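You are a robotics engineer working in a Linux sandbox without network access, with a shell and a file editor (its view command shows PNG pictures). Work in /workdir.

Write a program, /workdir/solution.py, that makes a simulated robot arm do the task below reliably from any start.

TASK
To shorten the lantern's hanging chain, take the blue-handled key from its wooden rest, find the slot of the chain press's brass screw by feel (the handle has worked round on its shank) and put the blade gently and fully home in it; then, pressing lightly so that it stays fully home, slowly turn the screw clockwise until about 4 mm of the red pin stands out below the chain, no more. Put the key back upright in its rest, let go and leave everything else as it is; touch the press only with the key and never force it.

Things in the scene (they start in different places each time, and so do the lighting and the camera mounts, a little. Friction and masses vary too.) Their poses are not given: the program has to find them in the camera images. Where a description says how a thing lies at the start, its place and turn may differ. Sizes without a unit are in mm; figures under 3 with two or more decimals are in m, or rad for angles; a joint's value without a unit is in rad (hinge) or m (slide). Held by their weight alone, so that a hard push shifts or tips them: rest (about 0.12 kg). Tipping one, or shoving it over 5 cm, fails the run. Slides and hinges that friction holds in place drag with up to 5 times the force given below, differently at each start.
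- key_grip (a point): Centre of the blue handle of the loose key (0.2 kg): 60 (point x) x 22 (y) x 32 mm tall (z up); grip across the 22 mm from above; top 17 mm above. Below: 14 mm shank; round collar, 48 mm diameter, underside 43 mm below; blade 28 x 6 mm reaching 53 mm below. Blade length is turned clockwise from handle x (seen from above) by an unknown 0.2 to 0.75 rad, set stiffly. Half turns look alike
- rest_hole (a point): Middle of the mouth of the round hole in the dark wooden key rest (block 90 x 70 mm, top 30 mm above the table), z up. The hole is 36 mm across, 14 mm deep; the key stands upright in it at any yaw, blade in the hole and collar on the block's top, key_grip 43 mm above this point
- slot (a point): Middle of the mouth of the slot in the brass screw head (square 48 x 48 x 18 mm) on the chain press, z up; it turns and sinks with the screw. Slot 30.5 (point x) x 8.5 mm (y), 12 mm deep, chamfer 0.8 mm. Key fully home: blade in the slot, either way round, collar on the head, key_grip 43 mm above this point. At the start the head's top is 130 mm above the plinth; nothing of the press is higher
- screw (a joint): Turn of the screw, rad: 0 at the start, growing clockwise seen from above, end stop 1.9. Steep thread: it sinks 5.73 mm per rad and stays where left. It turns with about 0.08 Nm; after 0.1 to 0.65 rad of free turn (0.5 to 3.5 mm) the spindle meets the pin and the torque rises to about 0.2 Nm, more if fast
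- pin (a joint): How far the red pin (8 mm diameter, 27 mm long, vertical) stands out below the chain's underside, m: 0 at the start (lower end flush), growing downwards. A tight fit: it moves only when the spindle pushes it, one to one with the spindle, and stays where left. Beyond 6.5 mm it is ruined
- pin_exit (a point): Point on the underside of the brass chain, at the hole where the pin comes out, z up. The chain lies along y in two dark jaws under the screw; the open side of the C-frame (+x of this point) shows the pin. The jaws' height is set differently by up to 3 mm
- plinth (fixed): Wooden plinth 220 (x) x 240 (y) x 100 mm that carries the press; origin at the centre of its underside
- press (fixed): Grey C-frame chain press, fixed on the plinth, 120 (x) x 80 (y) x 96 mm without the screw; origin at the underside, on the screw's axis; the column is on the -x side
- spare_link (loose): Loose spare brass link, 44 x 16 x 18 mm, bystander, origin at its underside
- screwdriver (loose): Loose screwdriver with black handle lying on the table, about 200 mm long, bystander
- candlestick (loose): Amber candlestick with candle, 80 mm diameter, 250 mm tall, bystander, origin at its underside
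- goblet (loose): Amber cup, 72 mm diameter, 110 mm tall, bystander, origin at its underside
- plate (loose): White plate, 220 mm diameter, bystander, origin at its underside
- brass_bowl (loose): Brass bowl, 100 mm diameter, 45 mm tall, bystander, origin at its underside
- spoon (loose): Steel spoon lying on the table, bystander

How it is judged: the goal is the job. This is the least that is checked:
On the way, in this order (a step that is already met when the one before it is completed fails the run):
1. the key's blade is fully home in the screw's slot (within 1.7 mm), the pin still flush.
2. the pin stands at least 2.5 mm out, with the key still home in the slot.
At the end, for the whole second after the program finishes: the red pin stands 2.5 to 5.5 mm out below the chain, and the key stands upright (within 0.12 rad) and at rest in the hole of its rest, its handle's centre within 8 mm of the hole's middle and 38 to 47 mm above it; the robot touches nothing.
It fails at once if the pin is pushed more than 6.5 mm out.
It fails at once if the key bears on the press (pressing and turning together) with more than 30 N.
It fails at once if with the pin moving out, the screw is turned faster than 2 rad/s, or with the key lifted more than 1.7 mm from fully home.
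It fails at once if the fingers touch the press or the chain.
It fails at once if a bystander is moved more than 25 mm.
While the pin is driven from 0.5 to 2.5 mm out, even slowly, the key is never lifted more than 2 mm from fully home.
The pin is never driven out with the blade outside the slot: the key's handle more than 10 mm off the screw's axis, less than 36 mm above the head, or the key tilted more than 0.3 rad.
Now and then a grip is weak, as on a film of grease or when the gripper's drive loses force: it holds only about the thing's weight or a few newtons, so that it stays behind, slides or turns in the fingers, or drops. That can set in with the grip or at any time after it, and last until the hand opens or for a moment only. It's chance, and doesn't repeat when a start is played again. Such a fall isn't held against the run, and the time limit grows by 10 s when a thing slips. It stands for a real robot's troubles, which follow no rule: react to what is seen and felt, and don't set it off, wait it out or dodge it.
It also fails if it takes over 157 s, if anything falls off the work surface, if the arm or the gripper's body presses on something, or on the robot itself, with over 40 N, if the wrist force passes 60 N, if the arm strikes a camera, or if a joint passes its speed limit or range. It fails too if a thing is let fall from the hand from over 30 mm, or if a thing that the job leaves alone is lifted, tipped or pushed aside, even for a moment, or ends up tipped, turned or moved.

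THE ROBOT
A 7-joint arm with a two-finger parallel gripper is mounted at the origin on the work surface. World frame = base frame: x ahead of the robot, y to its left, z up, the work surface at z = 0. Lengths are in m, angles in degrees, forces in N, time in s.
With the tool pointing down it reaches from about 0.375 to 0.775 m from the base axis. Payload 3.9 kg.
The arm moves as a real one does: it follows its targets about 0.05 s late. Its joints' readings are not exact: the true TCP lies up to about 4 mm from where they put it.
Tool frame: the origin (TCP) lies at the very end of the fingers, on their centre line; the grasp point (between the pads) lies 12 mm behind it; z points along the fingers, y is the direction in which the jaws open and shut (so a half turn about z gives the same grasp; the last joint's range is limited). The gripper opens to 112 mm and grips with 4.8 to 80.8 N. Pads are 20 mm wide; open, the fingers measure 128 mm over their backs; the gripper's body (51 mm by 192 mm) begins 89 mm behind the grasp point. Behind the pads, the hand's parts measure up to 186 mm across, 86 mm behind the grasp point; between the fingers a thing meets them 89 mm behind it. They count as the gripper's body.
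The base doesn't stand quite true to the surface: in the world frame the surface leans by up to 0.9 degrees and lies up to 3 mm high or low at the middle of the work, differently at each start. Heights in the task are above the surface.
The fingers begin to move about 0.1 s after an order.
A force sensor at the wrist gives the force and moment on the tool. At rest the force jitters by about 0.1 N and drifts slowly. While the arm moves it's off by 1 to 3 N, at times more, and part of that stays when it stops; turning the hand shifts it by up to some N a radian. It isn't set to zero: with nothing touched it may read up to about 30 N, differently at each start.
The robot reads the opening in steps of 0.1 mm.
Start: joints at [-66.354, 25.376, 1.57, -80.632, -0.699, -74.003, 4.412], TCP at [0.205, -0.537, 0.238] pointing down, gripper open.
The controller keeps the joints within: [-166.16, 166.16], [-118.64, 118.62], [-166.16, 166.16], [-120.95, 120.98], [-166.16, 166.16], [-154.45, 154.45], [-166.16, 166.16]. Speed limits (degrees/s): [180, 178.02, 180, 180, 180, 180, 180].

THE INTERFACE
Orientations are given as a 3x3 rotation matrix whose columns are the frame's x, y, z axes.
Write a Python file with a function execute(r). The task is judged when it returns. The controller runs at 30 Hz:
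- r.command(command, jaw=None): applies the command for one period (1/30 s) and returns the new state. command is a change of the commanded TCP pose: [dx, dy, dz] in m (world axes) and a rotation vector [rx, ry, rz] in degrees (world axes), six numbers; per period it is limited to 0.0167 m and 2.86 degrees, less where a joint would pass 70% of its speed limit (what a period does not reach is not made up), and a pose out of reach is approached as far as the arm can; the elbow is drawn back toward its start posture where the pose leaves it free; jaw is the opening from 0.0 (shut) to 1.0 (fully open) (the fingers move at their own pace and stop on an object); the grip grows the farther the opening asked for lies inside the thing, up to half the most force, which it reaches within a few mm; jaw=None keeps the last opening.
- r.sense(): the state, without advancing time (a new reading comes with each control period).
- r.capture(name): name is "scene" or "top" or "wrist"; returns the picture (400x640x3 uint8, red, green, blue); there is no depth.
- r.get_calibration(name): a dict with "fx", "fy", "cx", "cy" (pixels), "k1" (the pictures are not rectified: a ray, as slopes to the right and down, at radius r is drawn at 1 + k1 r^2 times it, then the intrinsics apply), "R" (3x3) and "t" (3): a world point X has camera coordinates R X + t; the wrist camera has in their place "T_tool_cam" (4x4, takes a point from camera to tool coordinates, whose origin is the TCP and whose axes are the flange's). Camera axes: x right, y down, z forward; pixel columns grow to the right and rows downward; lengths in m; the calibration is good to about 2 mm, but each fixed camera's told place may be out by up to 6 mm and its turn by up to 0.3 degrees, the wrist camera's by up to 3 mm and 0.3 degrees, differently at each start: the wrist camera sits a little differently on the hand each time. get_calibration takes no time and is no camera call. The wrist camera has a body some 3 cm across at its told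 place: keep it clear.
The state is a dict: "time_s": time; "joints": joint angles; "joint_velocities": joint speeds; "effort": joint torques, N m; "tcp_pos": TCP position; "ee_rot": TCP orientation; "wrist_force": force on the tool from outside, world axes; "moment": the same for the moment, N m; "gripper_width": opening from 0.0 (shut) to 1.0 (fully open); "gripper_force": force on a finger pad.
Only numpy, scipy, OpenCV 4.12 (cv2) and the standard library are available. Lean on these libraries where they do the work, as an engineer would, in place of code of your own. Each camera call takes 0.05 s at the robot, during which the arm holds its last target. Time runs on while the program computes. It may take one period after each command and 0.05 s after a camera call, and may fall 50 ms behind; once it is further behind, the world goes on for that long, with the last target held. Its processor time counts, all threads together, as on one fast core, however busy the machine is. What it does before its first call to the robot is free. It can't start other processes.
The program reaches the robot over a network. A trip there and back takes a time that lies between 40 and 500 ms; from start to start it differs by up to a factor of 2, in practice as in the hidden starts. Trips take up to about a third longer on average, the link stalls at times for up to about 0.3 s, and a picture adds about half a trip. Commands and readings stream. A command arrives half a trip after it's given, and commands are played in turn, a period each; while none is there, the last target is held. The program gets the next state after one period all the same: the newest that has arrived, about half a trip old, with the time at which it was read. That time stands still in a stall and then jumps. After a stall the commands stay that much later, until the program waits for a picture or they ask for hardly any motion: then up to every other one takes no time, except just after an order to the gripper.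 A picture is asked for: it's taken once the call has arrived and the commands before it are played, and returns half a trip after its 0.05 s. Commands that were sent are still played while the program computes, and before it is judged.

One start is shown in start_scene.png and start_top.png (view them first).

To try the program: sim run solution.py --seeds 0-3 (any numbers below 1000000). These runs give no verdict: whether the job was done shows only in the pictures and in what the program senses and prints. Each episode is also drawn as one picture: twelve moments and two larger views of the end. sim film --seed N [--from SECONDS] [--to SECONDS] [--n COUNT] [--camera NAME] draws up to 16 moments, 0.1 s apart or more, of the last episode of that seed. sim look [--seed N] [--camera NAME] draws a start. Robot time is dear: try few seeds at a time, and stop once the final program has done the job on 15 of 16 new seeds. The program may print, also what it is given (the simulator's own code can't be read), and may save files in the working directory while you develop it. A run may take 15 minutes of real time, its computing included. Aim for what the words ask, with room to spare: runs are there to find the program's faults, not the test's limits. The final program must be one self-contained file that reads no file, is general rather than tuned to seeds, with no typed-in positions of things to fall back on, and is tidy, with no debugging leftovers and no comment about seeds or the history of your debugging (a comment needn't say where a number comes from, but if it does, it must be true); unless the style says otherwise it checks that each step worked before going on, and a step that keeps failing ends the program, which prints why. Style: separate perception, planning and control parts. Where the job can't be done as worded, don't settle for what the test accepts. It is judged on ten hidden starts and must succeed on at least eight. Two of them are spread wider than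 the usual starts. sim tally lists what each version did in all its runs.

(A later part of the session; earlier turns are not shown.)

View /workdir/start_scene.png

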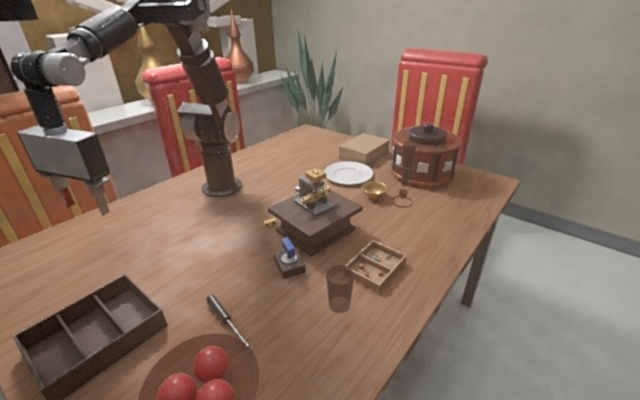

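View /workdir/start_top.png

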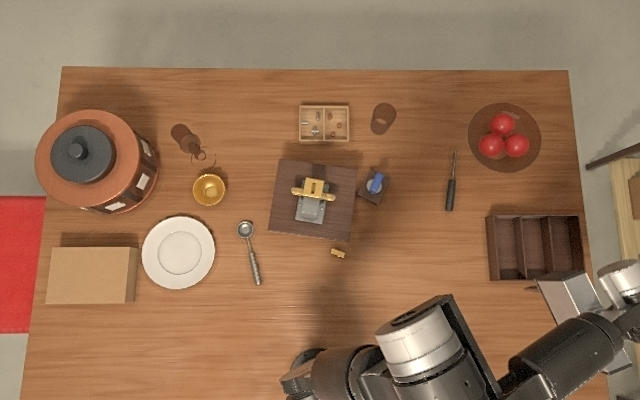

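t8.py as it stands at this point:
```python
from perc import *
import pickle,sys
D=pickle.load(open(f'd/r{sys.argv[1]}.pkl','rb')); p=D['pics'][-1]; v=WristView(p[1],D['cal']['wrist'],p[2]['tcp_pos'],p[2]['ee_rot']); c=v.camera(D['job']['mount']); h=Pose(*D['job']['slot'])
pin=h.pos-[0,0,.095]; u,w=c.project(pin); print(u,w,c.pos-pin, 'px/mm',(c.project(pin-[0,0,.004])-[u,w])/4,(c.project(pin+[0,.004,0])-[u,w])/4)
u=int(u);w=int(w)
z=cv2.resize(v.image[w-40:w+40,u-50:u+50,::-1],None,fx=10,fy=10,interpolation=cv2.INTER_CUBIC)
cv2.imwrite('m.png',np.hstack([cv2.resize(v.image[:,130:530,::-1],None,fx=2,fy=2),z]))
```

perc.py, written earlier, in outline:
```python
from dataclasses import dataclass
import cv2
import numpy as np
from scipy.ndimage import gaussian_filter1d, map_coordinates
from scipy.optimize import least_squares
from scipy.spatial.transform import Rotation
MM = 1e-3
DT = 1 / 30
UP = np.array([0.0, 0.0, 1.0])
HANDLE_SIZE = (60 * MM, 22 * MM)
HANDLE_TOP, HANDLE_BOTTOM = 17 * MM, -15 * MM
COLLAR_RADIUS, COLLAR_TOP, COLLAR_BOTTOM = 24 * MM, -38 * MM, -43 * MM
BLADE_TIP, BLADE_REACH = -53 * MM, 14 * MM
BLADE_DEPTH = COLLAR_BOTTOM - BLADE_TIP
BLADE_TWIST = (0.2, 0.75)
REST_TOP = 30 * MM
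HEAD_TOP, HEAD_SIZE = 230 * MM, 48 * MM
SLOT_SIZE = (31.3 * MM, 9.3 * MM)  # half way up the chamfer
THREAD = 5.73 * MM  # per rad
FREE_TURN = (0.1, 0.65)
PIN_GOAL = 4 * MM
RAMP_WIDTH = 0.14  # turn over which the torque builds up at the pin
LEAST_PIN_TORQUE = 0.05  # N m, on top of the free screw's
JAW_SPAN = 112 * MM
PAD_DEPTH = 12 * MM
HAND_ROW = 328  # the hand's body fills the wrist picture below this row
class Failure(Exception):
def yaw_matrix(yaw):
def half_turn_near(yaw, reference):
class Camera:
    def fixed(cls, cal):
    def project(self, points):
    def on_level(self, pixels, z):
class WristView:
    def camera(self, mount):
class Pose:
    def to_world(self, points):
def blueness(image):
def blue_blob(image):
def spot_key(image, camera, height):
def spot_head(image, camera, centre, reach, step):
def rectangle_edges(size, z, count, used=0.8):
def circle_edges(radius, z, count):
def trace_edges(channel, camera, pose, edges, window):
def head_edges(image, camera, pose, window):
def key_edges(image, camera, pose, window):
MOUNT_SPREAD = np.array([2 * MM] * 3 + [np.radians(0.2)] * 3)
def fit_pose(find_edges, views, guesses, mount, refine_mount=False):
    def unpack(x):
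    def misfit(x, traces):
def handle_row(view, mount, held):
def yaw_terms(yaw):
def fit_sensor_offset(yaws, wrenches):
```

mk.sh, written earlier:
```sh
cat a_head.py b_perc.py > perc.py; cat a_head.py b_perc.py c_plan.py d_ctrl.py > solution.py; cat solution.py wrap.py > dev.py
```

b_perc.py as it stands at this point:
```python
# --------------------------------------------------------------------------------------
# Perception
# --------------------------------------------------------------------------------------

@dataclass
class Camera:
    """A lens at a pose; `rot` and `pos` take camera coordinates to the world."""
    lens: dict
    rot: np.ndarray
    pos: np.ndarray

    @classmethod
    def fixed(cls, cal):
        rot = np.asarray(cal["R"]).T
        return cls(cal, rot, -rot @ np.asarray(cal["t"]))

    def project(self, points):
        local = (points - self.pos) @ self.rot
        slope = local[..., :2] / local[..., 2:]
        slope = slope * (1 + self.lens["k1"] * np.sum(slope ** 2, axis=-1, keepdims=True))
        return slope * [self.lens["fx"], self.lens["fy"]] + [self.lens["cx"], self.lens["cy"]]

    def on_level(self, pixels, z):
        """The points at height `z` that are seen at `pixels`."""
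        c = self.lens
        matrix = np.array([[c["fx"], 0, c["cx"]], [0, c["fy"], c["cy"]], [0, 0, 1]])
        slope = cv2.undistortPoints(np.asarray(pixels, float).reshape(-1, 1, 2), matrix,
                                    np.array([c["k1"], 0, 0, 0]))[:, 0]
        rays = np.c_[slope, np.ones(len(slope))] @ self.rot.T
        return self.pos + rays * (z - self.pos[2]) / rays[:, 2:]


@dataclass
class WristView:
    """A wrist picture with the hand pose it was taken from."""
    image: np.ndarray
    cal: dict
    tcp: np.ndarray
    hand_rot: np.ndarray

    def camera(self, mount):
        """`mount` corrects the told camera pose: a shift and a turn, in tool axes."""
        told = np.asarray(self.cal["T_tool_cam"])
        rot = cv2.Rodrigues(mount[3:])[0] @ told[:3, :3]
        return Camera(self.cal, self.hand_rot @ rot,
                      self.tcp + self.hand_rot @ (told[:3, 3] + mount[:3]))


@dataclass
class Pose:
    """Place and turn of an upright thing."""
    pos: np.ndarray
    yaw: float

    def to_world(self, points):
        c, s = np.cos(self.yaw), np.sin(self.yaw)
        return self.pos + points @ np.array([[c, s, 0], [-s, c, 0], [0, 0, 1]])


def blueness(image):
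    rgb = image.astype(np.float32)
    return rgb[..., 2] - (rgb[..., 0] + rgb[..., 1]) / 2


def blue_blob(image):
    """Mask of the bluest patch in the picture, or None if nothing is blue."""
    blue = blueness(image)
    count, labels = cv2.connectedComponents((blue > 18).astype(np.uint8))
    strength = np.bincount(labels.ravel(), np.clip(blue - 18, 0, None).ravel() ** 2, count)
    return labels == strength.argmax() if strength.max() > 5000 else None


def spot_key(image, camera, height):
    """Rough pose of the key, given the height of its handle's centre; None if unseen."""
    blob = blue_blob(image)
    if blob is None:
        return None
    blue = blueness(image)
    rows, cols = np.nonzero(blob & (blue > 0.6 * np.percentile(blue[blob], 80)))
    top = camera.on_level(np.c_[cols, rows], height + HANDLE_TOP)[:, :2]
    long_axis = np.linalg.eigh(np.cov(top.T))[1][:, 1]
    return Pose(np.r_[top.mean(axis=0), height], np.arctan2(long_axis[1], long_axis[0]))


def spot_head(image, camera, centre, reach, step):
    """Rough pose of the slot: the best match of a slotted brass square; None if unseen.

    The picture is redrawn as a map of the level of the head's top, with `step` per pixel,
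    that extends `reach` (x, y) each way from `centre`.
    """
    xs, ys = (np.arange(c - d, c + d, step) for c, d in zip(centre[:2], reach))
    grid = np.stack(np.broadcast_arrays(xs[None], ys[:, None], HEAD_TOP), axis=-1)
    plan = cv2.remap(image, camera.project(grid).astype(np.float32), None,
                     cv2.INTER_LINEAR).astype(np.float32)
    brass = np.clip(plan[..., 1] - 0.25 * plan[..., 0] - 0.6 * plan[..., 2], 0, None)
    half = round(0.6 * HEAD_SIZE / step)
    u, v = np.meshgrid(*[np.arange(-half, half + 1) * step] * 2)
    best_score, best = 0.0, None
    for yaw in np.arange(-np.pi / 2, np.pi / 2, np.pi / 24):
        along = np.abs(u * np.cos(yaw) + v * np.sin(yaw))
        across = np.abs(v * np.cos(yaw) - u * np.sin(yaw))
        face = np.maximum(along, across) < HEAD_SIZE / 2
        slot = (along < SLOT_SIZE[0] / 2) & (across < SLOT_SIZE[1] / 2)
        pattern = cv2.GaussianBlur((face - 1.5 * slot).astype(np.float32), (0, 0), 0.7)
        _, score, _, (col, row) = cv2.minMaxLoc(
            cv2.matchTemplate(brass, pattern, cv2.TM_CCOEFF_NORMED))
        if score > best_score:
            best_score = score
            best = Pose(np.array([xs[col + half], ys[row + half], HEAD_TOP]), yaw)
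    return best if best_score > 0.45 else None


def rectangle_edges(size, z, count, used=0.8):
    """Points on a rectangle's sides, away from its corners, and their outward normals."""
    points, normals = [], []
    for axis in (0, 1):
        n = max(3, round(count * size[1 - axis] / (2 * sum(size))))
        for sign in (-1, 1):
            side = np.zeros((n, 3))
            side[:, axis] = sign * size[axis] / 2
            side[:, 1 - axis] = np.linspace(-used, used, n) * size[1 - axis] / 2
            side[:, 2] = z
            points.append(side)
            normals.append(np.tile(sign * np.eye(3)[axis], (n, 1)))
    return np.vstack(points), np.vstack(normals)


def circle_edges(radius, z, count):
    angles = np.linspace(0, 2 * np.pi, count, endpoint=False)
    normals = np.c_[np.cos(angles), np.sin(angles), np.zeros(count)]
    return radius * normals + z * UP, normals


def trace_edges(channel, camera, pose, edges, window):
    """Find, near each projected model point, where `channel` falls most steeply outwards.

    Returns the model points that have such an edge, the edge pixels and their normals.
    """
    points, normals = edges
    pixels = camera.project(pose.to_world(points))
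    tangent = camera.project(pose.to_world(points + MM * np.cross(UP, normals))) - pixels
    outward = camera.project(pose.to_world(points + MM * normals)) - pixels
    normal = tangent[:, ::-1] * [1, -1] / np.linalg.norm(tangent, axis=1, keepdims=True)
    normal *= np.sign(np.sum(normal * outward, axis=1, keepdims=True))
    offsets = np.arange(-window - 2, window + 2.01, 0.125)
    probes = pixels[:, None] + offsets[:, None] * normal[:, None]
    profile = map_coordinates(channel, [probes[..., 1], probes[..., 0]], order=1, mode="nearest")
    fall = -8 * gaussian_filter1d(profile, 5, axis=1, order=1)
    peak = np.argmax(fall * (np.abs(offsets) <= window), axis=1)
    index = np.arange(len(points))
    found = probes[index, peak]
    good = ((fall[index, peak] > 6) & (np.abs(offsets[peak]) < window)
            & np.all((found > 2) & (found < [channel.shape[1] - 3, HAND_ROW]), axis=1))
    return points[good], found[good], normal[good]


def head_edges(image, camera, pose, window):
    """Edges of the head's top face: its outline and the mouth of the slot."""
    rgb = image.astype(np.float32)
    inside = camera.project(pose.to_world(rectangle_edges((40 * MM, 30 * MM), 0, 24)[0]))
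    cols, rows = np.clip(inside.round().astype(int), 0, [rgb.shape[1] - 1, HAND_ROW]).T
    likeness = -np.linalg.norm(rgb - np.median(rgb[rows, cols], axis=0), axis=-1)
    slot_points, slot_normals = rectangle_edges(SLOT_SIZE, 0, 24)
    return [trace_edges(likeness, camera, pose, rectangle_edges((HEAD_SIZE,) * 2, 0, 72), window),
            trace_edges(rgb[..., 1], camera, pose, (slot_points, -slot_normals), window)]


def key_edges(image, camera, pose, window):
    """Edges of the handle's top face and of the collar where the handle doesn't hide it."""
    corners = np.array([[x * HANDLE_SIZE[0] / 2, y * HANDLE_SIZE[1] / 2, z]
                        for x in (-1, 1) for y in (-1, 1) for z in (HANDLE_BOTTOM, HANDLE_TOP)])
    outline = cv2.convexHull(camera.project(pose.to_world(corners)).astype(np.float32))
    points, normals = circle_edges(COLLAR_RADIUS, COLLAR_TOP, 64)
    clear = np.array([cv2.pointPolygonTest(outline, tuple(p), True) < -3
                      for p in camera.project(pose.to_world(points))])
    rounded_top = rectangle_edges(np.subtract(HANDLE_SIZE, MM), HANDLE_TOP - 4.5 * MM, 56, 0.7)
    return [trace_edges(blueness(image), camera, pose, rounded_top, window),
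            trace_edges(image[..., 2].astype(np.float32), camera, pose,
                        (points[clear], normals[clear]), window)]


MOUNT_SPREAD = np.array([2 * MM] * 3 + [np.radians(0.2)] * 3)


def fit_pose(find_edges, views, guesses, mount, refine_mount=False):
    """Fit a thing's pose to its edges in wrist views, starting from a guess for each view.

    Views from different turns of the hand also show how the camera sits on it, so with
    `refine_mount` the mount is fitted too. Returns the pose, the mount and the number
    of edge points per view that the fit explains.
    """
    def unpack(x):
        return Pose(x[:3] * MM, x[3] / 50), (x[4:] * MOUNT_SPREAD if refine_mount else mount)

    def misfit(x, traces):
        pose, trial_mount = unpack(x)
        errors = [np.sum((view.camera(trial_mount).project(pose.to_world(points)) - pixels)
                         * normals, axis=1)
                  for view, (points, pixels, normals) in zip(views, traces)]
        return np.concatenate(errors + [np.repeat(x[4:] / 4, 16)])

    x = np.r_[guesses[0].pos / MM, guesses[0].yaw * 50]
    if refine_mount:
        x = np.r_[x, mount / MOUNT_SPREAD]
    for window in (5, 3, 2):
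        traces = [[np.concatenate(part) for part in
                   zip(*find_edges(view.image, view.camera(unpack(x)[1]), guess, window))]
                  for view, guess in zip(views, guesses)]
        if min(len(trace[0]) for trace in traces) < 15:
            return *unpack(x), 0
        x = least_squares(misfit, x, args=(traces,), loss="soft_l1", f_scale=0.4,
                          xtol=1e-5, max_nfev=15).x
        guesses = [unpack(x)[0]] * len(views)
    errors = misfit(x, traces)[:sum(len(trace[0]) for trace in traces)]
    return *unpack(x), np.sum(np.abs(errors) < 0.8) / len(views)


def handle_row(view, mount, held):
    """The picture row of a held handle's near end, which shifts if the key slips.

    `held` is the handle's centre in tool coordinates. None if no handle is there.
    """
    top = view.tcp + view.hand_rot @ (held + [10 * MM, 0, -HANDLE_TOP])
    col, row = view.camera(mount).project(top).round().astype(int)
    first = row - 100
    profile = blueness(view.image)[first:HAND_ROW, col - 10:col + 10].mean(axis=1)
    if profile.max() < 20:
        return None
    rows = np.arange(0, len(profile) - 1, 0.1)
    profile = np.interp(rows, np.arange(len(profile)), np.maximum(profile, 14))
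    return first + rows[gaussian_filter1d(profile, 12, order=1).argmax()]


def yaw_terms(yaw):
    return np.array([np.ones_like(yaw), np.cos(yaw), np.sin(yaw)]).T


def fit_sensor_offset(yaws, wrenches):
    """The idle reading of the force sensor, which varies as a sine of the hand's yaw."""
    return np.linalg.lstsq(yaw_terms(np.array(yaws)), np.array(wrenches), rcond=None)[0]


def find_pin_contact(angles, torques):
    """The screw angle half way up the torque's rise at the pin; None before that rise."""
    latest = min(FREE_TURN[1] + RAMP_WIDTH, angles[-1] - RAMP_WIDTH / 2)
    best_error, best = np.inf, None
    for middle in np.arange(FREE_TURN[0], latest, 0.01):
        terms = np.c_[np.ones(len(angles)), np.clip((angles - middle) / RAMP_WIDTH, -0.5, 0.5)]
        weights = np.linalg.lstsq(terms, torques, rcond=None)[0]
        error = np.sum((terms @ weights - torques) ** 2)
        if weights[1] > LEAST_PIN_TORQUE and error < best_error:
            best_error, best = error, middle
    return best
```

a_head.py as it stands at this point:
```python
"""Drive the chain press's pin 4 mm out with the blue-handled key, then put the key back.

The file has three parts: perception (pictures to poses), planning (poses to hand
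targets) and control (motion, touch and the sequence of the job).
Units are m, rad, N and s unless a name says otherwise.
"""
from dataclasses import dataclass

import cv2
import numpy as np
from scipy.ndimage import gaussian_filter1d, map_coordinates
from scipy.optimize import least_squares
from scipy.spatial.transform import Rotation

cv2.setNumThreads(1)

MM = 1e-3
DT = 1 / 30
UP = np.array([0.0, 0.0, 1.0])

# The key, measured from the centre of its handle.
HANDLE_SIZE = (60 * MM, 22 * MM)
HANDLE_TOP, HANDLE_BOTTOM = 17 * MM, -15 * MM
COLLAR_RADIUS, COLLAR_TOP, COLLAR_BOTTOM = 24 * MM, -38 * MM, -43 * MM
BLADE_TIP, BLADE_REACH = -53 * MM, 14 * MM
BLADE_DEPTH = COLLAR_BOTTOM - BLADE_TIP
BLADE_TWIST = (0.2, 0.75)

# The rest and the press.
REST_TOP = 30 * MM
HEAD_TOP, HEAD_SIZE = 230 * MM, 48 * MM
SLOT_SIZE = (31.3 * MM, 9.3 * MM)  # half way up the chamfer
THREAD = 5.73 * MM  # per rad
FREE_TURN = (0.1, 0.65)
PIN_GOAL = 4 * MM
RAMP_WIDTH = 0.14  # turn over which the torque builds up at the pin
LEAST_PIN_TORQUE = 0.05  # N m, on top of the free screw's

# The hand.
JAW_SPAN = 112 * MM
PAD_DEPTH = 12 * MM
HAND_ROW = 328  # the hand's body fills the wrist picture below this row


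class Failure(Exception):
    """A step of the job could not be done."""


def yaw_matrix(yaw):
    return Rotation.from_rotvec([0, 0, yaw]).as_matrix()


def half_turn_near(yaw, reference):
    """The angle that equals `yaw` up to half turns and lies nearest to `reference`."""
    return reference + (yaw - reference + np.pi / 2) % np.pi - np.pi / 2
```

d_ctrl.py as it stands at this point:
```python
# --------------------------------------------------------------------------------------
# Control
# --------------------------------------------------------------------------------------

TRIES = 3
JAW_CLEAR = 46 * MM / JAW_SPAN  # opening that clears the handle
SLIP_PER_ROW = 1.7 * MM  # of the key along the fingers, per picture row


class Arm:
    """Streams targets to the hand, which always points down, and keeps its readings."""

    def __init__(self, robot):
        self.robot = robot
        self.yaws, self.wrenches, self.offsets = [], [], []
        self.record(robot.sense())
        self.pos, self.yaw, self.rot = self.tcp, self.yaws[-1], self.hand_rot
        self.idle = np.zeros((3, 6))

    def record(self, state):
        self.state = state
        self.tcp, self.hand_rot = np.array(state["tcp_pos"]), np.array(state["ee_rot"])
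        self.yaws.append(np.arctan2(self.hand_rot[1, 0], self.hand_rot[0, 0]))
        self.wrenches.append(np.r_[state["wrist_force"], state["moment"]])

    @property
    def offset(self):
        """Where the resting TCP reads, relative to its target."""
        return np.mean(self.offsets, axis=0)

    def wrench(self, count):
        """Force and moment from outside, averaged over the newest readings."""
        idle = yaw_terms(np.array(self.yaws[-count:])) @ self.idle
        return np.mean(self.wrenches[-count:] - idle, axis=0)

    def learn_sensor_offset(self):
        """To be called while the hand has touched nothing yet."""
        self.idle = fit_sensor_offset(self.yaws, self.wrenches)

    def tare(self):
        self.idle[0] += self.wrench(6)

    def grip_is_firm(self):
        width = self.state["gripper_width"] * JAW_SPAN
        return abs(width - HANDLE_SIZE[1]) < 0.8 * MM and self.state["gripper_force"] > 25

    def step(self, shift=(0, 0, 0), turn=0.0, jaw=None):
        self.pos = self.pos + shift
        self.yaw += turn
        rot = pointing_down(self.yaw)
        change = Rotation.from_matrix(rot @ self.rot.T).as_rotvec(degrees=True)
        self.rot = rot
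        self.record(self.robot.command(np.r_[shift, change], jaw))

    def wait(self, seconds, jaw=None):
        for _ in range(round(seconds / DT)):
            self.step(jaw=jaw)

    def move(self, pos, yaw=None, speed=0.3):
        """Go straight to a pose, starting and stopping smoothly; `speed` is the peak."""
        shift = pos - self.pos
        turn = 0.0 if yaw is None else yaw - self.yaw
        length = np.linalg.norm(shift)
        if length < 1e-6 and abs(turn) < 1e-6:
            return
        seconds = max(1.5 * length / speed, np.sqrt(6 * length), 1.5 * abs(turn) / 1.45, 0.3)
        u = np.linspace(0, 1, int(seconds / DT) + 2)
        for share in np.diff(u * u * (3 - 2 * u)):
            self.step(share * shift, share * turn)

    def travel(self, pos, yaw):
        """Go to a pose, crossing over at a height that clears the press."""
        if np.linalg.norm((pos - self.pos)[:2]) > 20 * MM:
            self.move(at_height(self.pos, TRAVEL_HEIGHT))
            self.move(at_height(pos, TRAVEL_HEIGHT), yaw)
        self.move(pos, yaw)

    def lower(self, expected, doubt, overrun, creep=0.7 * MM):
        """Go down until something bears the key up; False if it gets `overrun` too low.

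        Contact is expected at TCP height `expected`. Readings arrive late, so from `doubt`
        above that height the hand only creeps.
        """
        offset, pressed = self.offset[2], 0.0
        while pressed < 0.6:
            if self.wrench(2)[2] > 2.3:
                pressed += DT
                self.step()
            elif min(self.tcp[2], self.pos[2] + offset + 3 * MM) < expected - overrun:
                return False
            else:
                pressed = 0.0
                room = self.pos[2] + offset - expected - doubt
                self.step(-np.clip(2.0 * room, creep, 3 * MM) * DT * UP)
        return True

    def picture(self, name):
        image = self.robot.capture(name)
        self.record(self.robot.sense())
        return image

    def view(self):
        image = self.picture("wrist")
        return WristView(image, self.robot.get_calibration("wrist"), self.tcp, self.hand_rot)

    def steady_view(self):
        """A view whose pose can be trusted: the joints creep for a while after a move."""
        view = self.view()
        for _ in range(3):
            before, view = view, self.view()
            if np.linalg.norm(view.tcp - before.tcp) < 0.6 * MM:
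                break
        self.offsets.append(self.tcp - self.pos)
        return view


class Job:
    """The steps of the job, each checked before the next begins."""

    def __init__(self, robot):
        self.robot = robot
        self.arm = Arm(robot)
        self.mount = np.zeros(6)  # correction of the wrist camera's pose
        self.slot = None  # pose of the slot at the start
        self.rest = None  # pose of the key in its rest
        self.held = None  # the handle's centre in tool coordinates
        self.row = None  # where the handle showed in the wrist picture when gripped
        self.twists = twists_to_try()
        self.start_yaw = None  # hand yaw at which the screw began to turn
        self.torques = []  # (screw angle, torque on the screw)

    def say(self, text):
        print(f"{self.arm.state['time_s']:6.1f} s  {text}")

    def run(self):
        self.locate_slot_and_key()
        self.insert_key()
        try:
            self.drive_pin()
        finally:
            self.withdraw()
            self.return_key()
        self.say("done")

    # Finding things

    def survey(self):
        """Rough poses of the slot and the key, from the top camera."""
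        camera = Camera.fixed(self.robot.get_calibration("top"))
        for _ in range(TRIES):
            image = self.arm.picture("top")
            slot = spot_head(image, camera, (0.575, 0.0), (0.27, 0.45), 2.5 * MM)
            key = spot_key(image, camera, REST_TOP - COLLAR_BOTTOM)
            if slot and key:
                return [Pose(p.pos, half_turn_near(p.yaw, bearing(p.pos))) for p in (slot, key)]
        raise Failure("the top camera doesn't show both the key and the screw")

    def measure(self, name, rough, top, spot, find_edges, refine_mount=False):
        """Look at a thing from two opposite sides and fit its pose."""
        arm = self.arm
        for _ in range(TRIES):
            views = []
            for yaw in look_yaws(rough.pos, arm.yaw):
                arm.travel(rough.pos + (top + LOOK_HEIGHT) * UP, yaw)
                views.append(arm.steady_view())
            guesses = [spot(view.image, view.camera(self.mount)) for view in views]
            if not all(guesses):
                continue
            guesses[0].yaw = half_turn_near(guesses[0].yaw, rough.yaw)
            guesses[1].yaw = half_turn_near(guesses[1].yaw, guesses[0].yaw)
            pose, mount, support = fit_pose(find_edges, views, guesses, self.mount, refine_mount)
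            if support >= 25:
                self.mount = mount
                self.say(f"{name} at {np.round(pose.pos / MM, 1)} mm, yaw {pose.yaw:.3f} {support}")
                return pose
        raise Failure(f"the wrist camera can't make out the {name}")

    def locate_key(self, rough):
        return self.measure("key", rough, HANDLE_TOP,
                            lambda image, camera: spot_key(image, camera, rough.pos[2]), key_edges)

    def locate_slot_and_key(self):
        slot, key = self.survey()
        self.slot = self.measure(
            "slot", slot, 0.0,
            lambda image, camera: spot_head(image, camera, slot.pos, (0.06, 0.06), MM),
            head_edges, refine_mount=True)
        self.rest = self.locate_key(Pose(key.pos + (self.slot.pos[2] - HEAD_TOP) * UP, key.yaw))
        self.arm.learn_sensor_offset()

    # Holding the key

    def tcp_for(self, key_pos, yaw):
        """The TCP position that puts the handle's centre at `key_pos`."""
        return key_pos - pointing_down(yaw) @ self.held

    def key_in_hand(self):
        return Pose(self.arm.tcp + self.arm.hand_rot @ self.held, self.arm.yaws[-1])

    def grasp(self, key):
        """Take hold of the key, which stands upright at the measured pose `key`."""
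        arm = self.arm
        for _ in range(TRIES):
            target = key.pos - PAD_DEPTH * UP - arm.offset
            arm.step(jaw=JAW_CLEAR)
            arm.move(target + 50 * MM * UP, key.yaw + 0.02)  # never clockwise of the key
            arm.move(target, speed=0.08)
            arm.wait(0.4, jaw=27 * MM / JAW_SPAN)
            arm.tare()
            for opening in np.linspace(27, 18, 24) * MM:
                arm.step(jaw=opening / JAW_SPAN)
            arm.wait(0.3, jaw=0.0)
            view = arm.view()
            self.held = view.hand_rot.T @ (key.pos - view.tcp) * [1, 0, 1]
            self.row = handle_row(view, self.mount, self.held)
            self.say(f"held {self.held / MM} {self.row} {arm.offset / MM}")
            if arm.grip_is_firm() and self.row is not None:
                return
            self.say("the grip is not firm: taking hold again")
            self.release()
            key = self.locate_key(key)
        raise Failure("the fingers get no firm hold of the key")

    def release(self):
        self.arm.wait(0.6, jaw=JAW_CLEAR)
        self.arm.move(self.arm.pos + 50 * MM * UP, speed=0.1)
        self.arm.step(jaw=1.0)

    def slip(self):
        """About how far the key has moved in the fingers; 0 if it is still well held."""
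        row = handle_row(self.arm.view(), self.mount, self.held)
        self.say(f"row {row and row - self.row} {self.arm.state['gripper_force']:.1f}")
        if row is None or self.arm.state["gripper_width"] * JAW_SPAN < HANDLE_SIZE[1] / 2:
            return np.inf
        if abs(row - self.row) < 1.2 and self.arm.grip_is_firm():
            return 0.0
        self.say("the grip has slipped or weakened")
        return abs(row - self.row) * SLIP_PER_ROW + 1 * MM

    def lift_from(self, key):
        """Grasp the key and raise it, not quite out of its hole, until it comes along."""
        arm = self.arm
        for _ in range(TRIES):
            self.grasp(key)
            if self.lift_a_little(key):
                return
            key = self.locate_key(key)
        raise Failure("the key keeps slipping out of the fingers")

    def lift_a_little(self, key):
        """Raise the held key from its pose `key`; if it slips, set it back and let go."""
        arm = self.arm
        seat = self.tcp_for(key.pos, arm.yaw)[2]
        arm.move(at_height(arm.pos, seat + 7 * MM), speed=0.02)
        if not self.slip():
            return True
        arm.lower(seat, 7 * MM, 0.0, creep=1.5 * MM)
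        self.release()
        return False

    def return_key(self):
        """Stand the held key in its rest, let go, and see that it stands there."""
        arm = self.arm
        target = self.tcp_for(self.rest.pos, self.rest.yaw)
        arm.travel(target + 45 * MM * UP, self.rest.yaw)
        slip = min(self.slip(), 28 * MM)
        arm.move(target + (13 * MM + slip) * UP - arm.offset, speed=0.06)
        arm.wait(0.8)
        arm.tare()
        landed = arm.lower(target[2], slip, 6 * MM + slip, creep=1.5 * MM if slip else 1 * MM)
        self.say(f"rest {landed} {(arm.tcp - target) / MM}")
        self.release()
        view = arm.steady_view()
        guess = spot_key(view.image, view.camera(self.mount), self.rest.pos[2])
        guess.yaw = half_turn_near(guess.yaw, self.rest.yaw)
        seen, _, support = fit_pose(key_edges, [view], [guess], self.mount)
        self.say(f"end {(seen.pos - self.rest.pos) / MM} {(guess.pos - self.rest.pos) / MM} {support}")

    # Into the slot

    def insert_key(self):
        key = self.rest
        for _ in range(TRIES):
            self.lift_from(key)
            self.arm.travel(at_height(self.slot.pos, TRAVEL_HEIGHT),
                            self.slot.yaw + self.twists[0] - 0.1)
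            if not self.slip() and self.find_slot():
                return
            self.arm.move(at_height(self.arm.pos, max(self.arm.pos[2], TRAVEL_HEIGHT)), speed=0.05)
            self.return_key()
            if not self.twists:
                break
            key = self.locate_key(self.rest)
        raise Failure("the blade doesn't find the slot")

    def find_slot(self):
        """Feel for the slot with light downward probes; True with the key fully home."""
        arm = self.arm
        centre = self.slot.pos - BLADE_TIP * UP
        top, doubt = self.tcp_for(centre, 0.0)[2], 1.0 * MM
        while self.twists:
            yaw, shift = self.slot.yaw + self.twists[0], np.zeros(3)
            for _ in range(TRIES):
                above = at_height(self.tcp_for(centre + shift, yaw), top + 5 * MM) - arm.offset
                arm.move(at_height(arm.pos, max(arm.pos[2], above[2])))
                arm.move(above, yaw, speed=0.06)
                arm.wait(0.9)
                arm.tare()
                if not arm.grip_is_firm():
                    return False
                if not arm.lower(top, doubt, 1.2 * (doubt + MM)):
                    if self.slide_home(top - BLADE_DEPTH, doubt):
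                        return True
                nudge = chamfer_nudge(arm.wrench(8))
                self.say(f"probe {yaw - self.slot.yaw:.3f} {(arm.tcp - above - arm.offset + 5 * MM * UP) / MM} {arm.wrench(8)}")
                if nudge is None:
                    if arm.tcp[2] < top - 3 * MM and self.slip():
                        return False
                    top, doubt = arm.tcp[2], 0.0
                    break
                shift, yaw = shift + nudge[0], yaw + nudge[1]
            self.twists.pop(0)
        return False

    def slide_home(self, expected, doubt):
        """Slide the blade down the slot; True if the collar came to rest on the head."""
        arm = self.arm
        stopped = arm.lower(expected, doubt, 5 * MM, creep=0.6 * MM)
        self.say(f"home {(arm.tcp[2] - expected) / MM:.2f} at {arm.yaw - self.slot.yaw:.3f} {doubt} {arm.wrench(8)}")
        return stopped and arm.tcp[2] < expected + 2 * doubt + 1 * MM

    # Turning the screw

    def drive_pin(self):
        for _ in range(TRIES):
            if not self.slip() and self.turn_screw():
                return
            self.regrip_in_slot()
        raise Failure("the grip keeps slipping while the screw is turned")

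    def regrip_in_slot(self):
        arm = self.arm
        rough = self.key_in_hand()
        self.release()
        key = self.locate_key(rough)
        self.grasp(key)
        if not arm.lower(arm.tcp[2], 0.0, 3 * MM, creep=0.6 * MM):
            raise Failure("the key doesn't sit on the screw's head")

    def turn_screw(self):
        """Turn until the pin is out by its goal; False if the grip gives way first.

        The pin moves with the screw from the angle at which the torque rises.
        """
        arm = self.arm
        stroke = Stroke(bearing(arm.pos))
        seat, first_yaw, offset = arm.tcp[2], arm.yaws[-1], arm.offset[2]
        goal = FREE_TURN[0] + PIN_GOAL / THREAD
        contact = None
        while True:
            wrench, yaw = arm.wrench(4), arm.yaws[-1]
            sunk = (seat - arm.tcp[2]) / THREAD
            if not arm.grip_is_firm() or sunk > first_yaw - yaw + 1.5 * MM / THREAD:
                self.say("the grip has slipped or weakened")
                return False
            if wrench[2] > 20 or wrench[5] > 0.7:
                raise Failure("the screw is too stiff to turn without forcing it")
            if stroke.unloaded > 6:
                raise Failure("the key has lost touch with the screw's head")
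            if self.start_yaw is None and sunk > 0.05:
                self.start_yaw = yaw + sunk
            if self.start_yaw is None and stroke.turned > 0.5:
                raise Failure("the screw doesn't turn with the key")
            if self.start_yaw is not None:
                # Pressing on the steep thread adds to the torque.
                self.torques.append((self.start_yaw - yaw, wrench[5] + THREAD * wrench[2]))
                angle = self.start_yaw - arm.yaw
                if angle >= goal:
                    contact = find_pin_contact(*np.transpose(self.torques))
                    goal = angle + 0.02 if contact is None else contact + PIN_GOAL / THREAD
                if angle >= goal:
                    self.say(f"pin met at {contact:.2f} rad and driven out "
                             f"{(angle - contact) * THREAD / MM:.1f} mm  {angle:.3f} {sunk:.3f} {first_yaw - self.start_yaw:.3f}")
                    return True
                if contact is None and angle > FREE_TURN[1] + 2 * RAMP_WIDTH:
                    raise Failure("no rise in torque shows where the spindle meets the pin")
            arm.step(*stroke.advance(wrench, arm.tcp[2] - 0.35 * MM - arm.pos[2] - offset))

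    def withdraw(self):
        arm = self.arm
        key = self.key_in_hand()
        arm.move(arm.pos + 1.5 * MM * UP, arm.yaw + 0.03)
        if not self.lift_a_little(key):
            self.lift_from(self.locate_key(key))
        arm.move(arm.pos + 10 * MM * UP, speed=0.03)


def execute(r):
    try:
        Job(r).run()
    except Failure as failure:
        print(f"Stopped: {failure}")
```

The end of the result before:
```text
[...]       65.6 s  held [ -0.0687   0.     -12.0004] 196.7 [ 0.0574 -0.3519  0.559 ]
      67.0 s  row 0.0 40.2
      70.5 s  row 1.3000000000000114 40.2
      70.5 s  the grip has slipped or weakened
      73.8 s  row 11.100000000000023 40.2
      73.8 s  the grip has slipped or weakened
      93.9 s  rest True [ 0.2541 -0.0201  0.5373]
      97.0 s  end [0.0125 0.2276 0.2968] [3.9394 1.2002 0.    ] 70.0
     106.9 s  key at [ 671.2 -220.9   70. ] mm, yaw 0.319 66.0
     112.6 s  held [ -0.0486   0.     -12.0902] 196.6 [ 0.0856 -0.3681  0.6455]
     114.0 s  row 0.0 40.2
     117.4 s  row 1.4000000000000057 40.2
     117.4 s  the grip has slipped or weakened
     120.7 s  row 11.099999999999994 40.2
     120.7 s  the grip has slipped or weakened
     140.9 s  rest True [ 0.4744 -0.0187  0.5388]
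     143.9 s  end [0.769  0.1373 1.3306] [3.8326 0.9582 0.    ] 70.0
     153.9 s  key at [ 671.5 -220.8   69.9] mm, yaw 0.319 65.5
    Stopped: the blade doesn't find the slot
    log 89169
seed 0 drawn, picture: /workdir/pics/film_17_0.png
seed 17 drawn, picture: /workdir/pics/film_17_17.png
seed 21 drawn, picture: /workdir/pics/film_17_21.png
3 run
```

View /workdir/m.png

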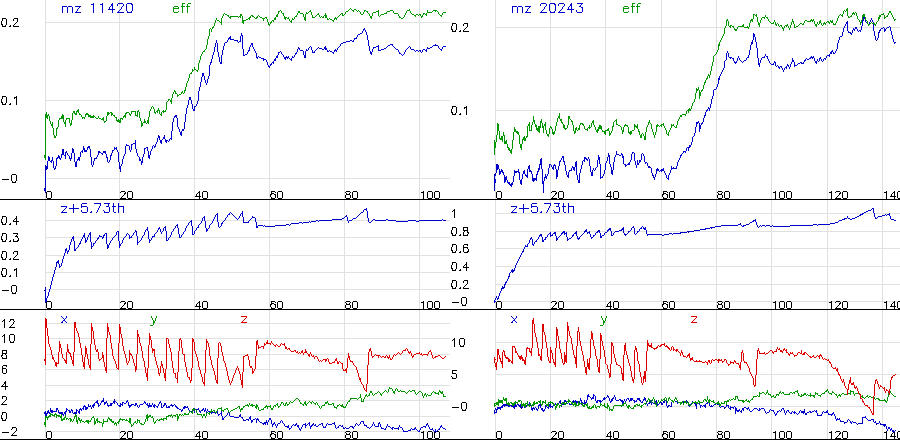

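```bash
cd /workdir; python3 t8.py 11420; cp m.png m3.png; python3 t8.py 20243; python3 - <<'E'
import cv2,numpy as np,pickle
a=cv2.imread('m3.png')[:,900:1700];b=cv2.imread('m.png')[:,900:1700]
T=[]
for f in ('89169','11420','20243'):
    D=pickle.load(open(f'd/r{f}.pkl','rb'))
    T+=[cv2.resize(p[1][165:325,210:370,::-1],(320,320),interpolation=cv2.INTER_CUBIC) for p in D['pics'] if 'slip' in p[3] or 'grasp' in p[3]][:5]
    print(max((np.abs(l['joint_velocities']).max(),l['time_s']) for l in D['log']))
cv2.imwrite('m.png',np.vstack([np.hstack([a,b])]+[np.hstack(T[i:i+5]) for i in (0,5,10)]))
E
```

View /workdir/m.png

```text
290.93175131064396 312.5929266623389 [ 0.27057324 -0.02331634  0.06247333] px/mm [ 0.05076864 -1.47948619] [-1.46081951  0.00972719]
287.30406476629196 307.18953784969665 [ 0.26990084 -0.00920321  0.06310182] px/mm [ 0.05455551 -1.4749738 ] [-1.4695229  -0.00922128]
(np.float64(81.13760829402952), 8.4)
(np.float64(135.66729378041433), 108.2417)
(np.float64(81.53017035999466), 8.75)
```

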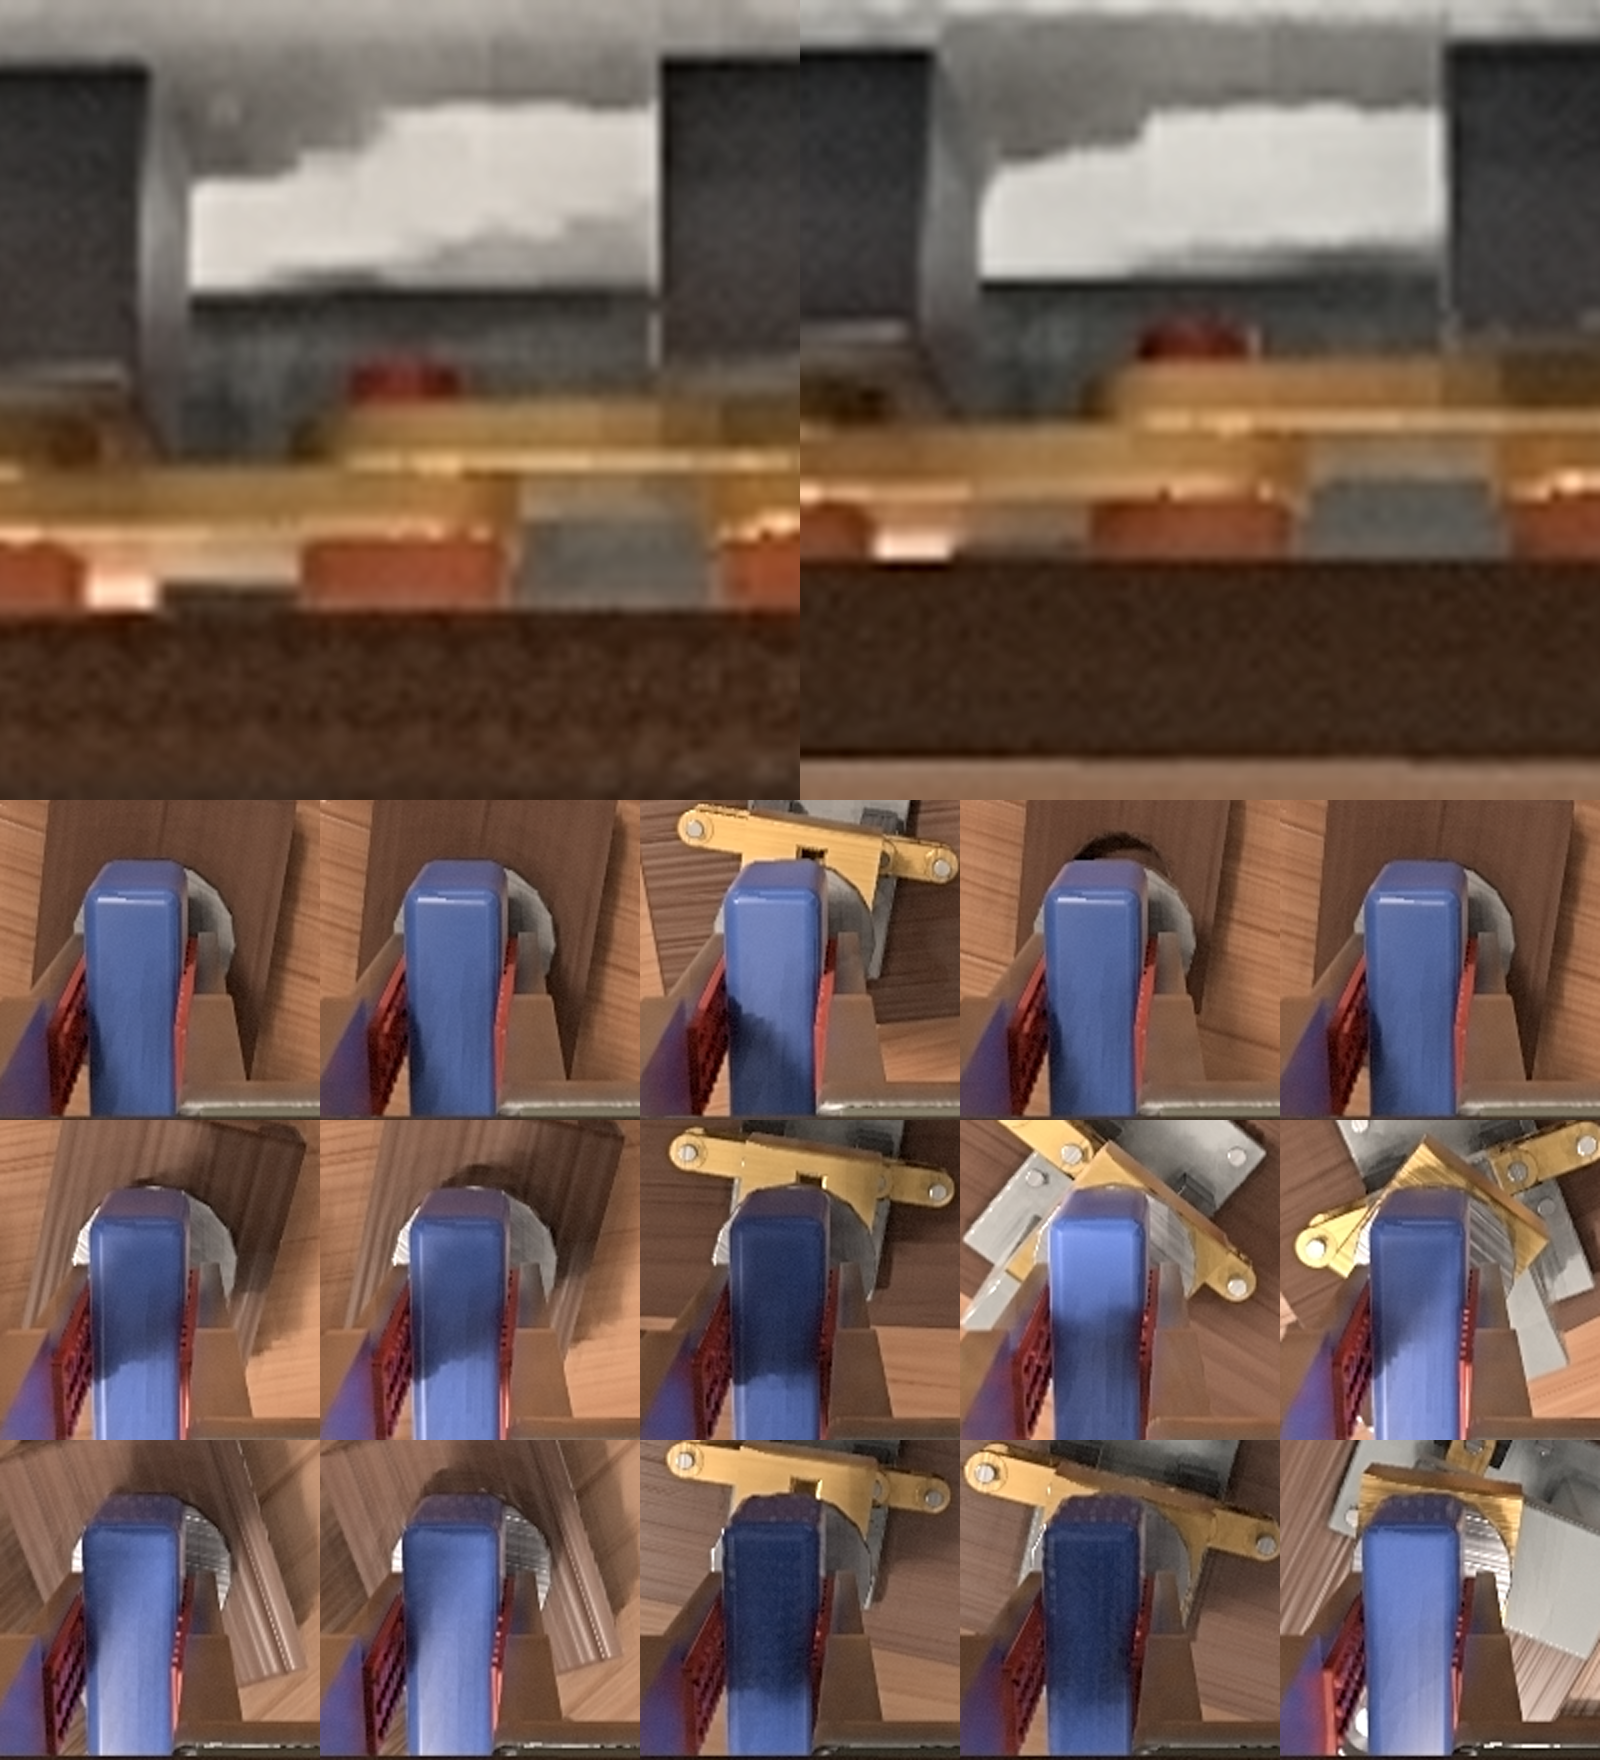

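```bash
cd /workdir; python3 - <<'E'
s=open('b_perc.py').read()
a=s.index('def handle_row'); b=s.index('def yaw_terms')
s=s[:a]+'''def handle_rows(view, mount, held):
    """Picture rows of the lower and upper edge of a held handle's near end, where visible.

    `held` is the handle's centre in tool coordinates. The rows shift if the key slips.
    """
    top = view.tcp + view.hand_rot @ (held - HANDLE_TOP * UP)
    col = round(view.camera(mount).project(top)[0])
    profile = blueness(view.image)[:HAND_ROW, col - 10:col + 10].mean(axis=1)
    rows = np.arange(100, HAND_ROW - 1, 0.1)
    profile = np.interp(rows, np.arange(HAND_ROW), profile)
    peaks, _ = find_peaks(10 * gaussian_filter1d(profile, 12, order=1), height=1.5, prominence=1)
    leads_into_blue = [profile[p + 50:p + 300].min(initial=np.inf) > 2 for p in peaks]
    return rows[peaks[leads_into_blue]][:2]


'''+s[b:]
open('b_perc.py','w').write(s)
s=open('a_head.py').read().replace("from scipy.spatial","from scipy.signal import find_peaks\nfrom scipy.spatial"); open('a_head.py','w').write(s)
s=open('d_ctrl.py').read()
s=s.replace("self.row = handle_row(view, self.mount, self.held)","self.rows = handle_rows(view, self.mount, self.held)").replace("{self.row} {arm.offset","{self.rows} {arm.offset").replace("and self.row is not None","and len(self.rows)").replace("self.row = None","self.rows = None").replace("1.7 * MM  # of the key","2 * MM  # of the key")
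a=s.index('        row = handle_row('); b=s.index('    def lift_from')
s=s[:a]+'''        rows = handle_rows(self.arm.view(), self.mount, self.held)
        self.say(f"rows {rows} {self.arm.state['gripper_force']:.1f}")
        if not len(rows) or self.arm.state["gripper_width"] * JAW_SPAN < HANDLE_SIZE[1] / 2:
            return np.inf
        if np.abs(rows[:, None] - self.rows).min() < 1.0 and self.arm.grip_is_firm():
            return 0.0
        self.say("the grip has slipped or weakened")
        return abs(rows[0] - self.rows[0]) * SLIP_PER_ROW + 2 * MM

'''+s[b:]
open('d_ctrl.py','w').write(s)
E
sh mk.sh; cat > t10.py <<'E'
from perc import *
import pickle,sys
for f in sys.argv[1:]:
    D=pickle.load(open(f'd/r{f}.pkl','rb'))
    print(f,[list(handle_rows(WristView(p[1],D['cal']['wrist'],p[2]['tcp_pos'],p[2]['ee_rot']),D['job']['mount'],D['job']['held']).round(1).tolist()) for p in D['pics'] if 'slip' in p[3] or 'grasp' in p[3]])
E
python3 t10.py 89169 11420 20243 34782
```

```text
89169 [[194.7, 207.6], [194.7, 207.6], [194.9, 207.7], [194.9, 207.6], [194.9, 207.8], [194.9, 207.8], [195.2, 208.0], [195.0, 207.8], [194.8, 207.8], [194.8, 207.7], [195.1, 207.9], [195.0, 207.7]]
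11420 [[198.5, 212.8], [198.7, 212.8], [198.1, 212.7], [198.6, 213.1], [198.4, 213.0], [212.6, 284.8]]
20243 [[191.7, 205.7], [191.8, 205.7], [191.9, 205.4], [192.3, 205.5], [191.8, 206.0], [205.4]]
34782 [[198.9, 212.5], [199.0, 212.4]]
```

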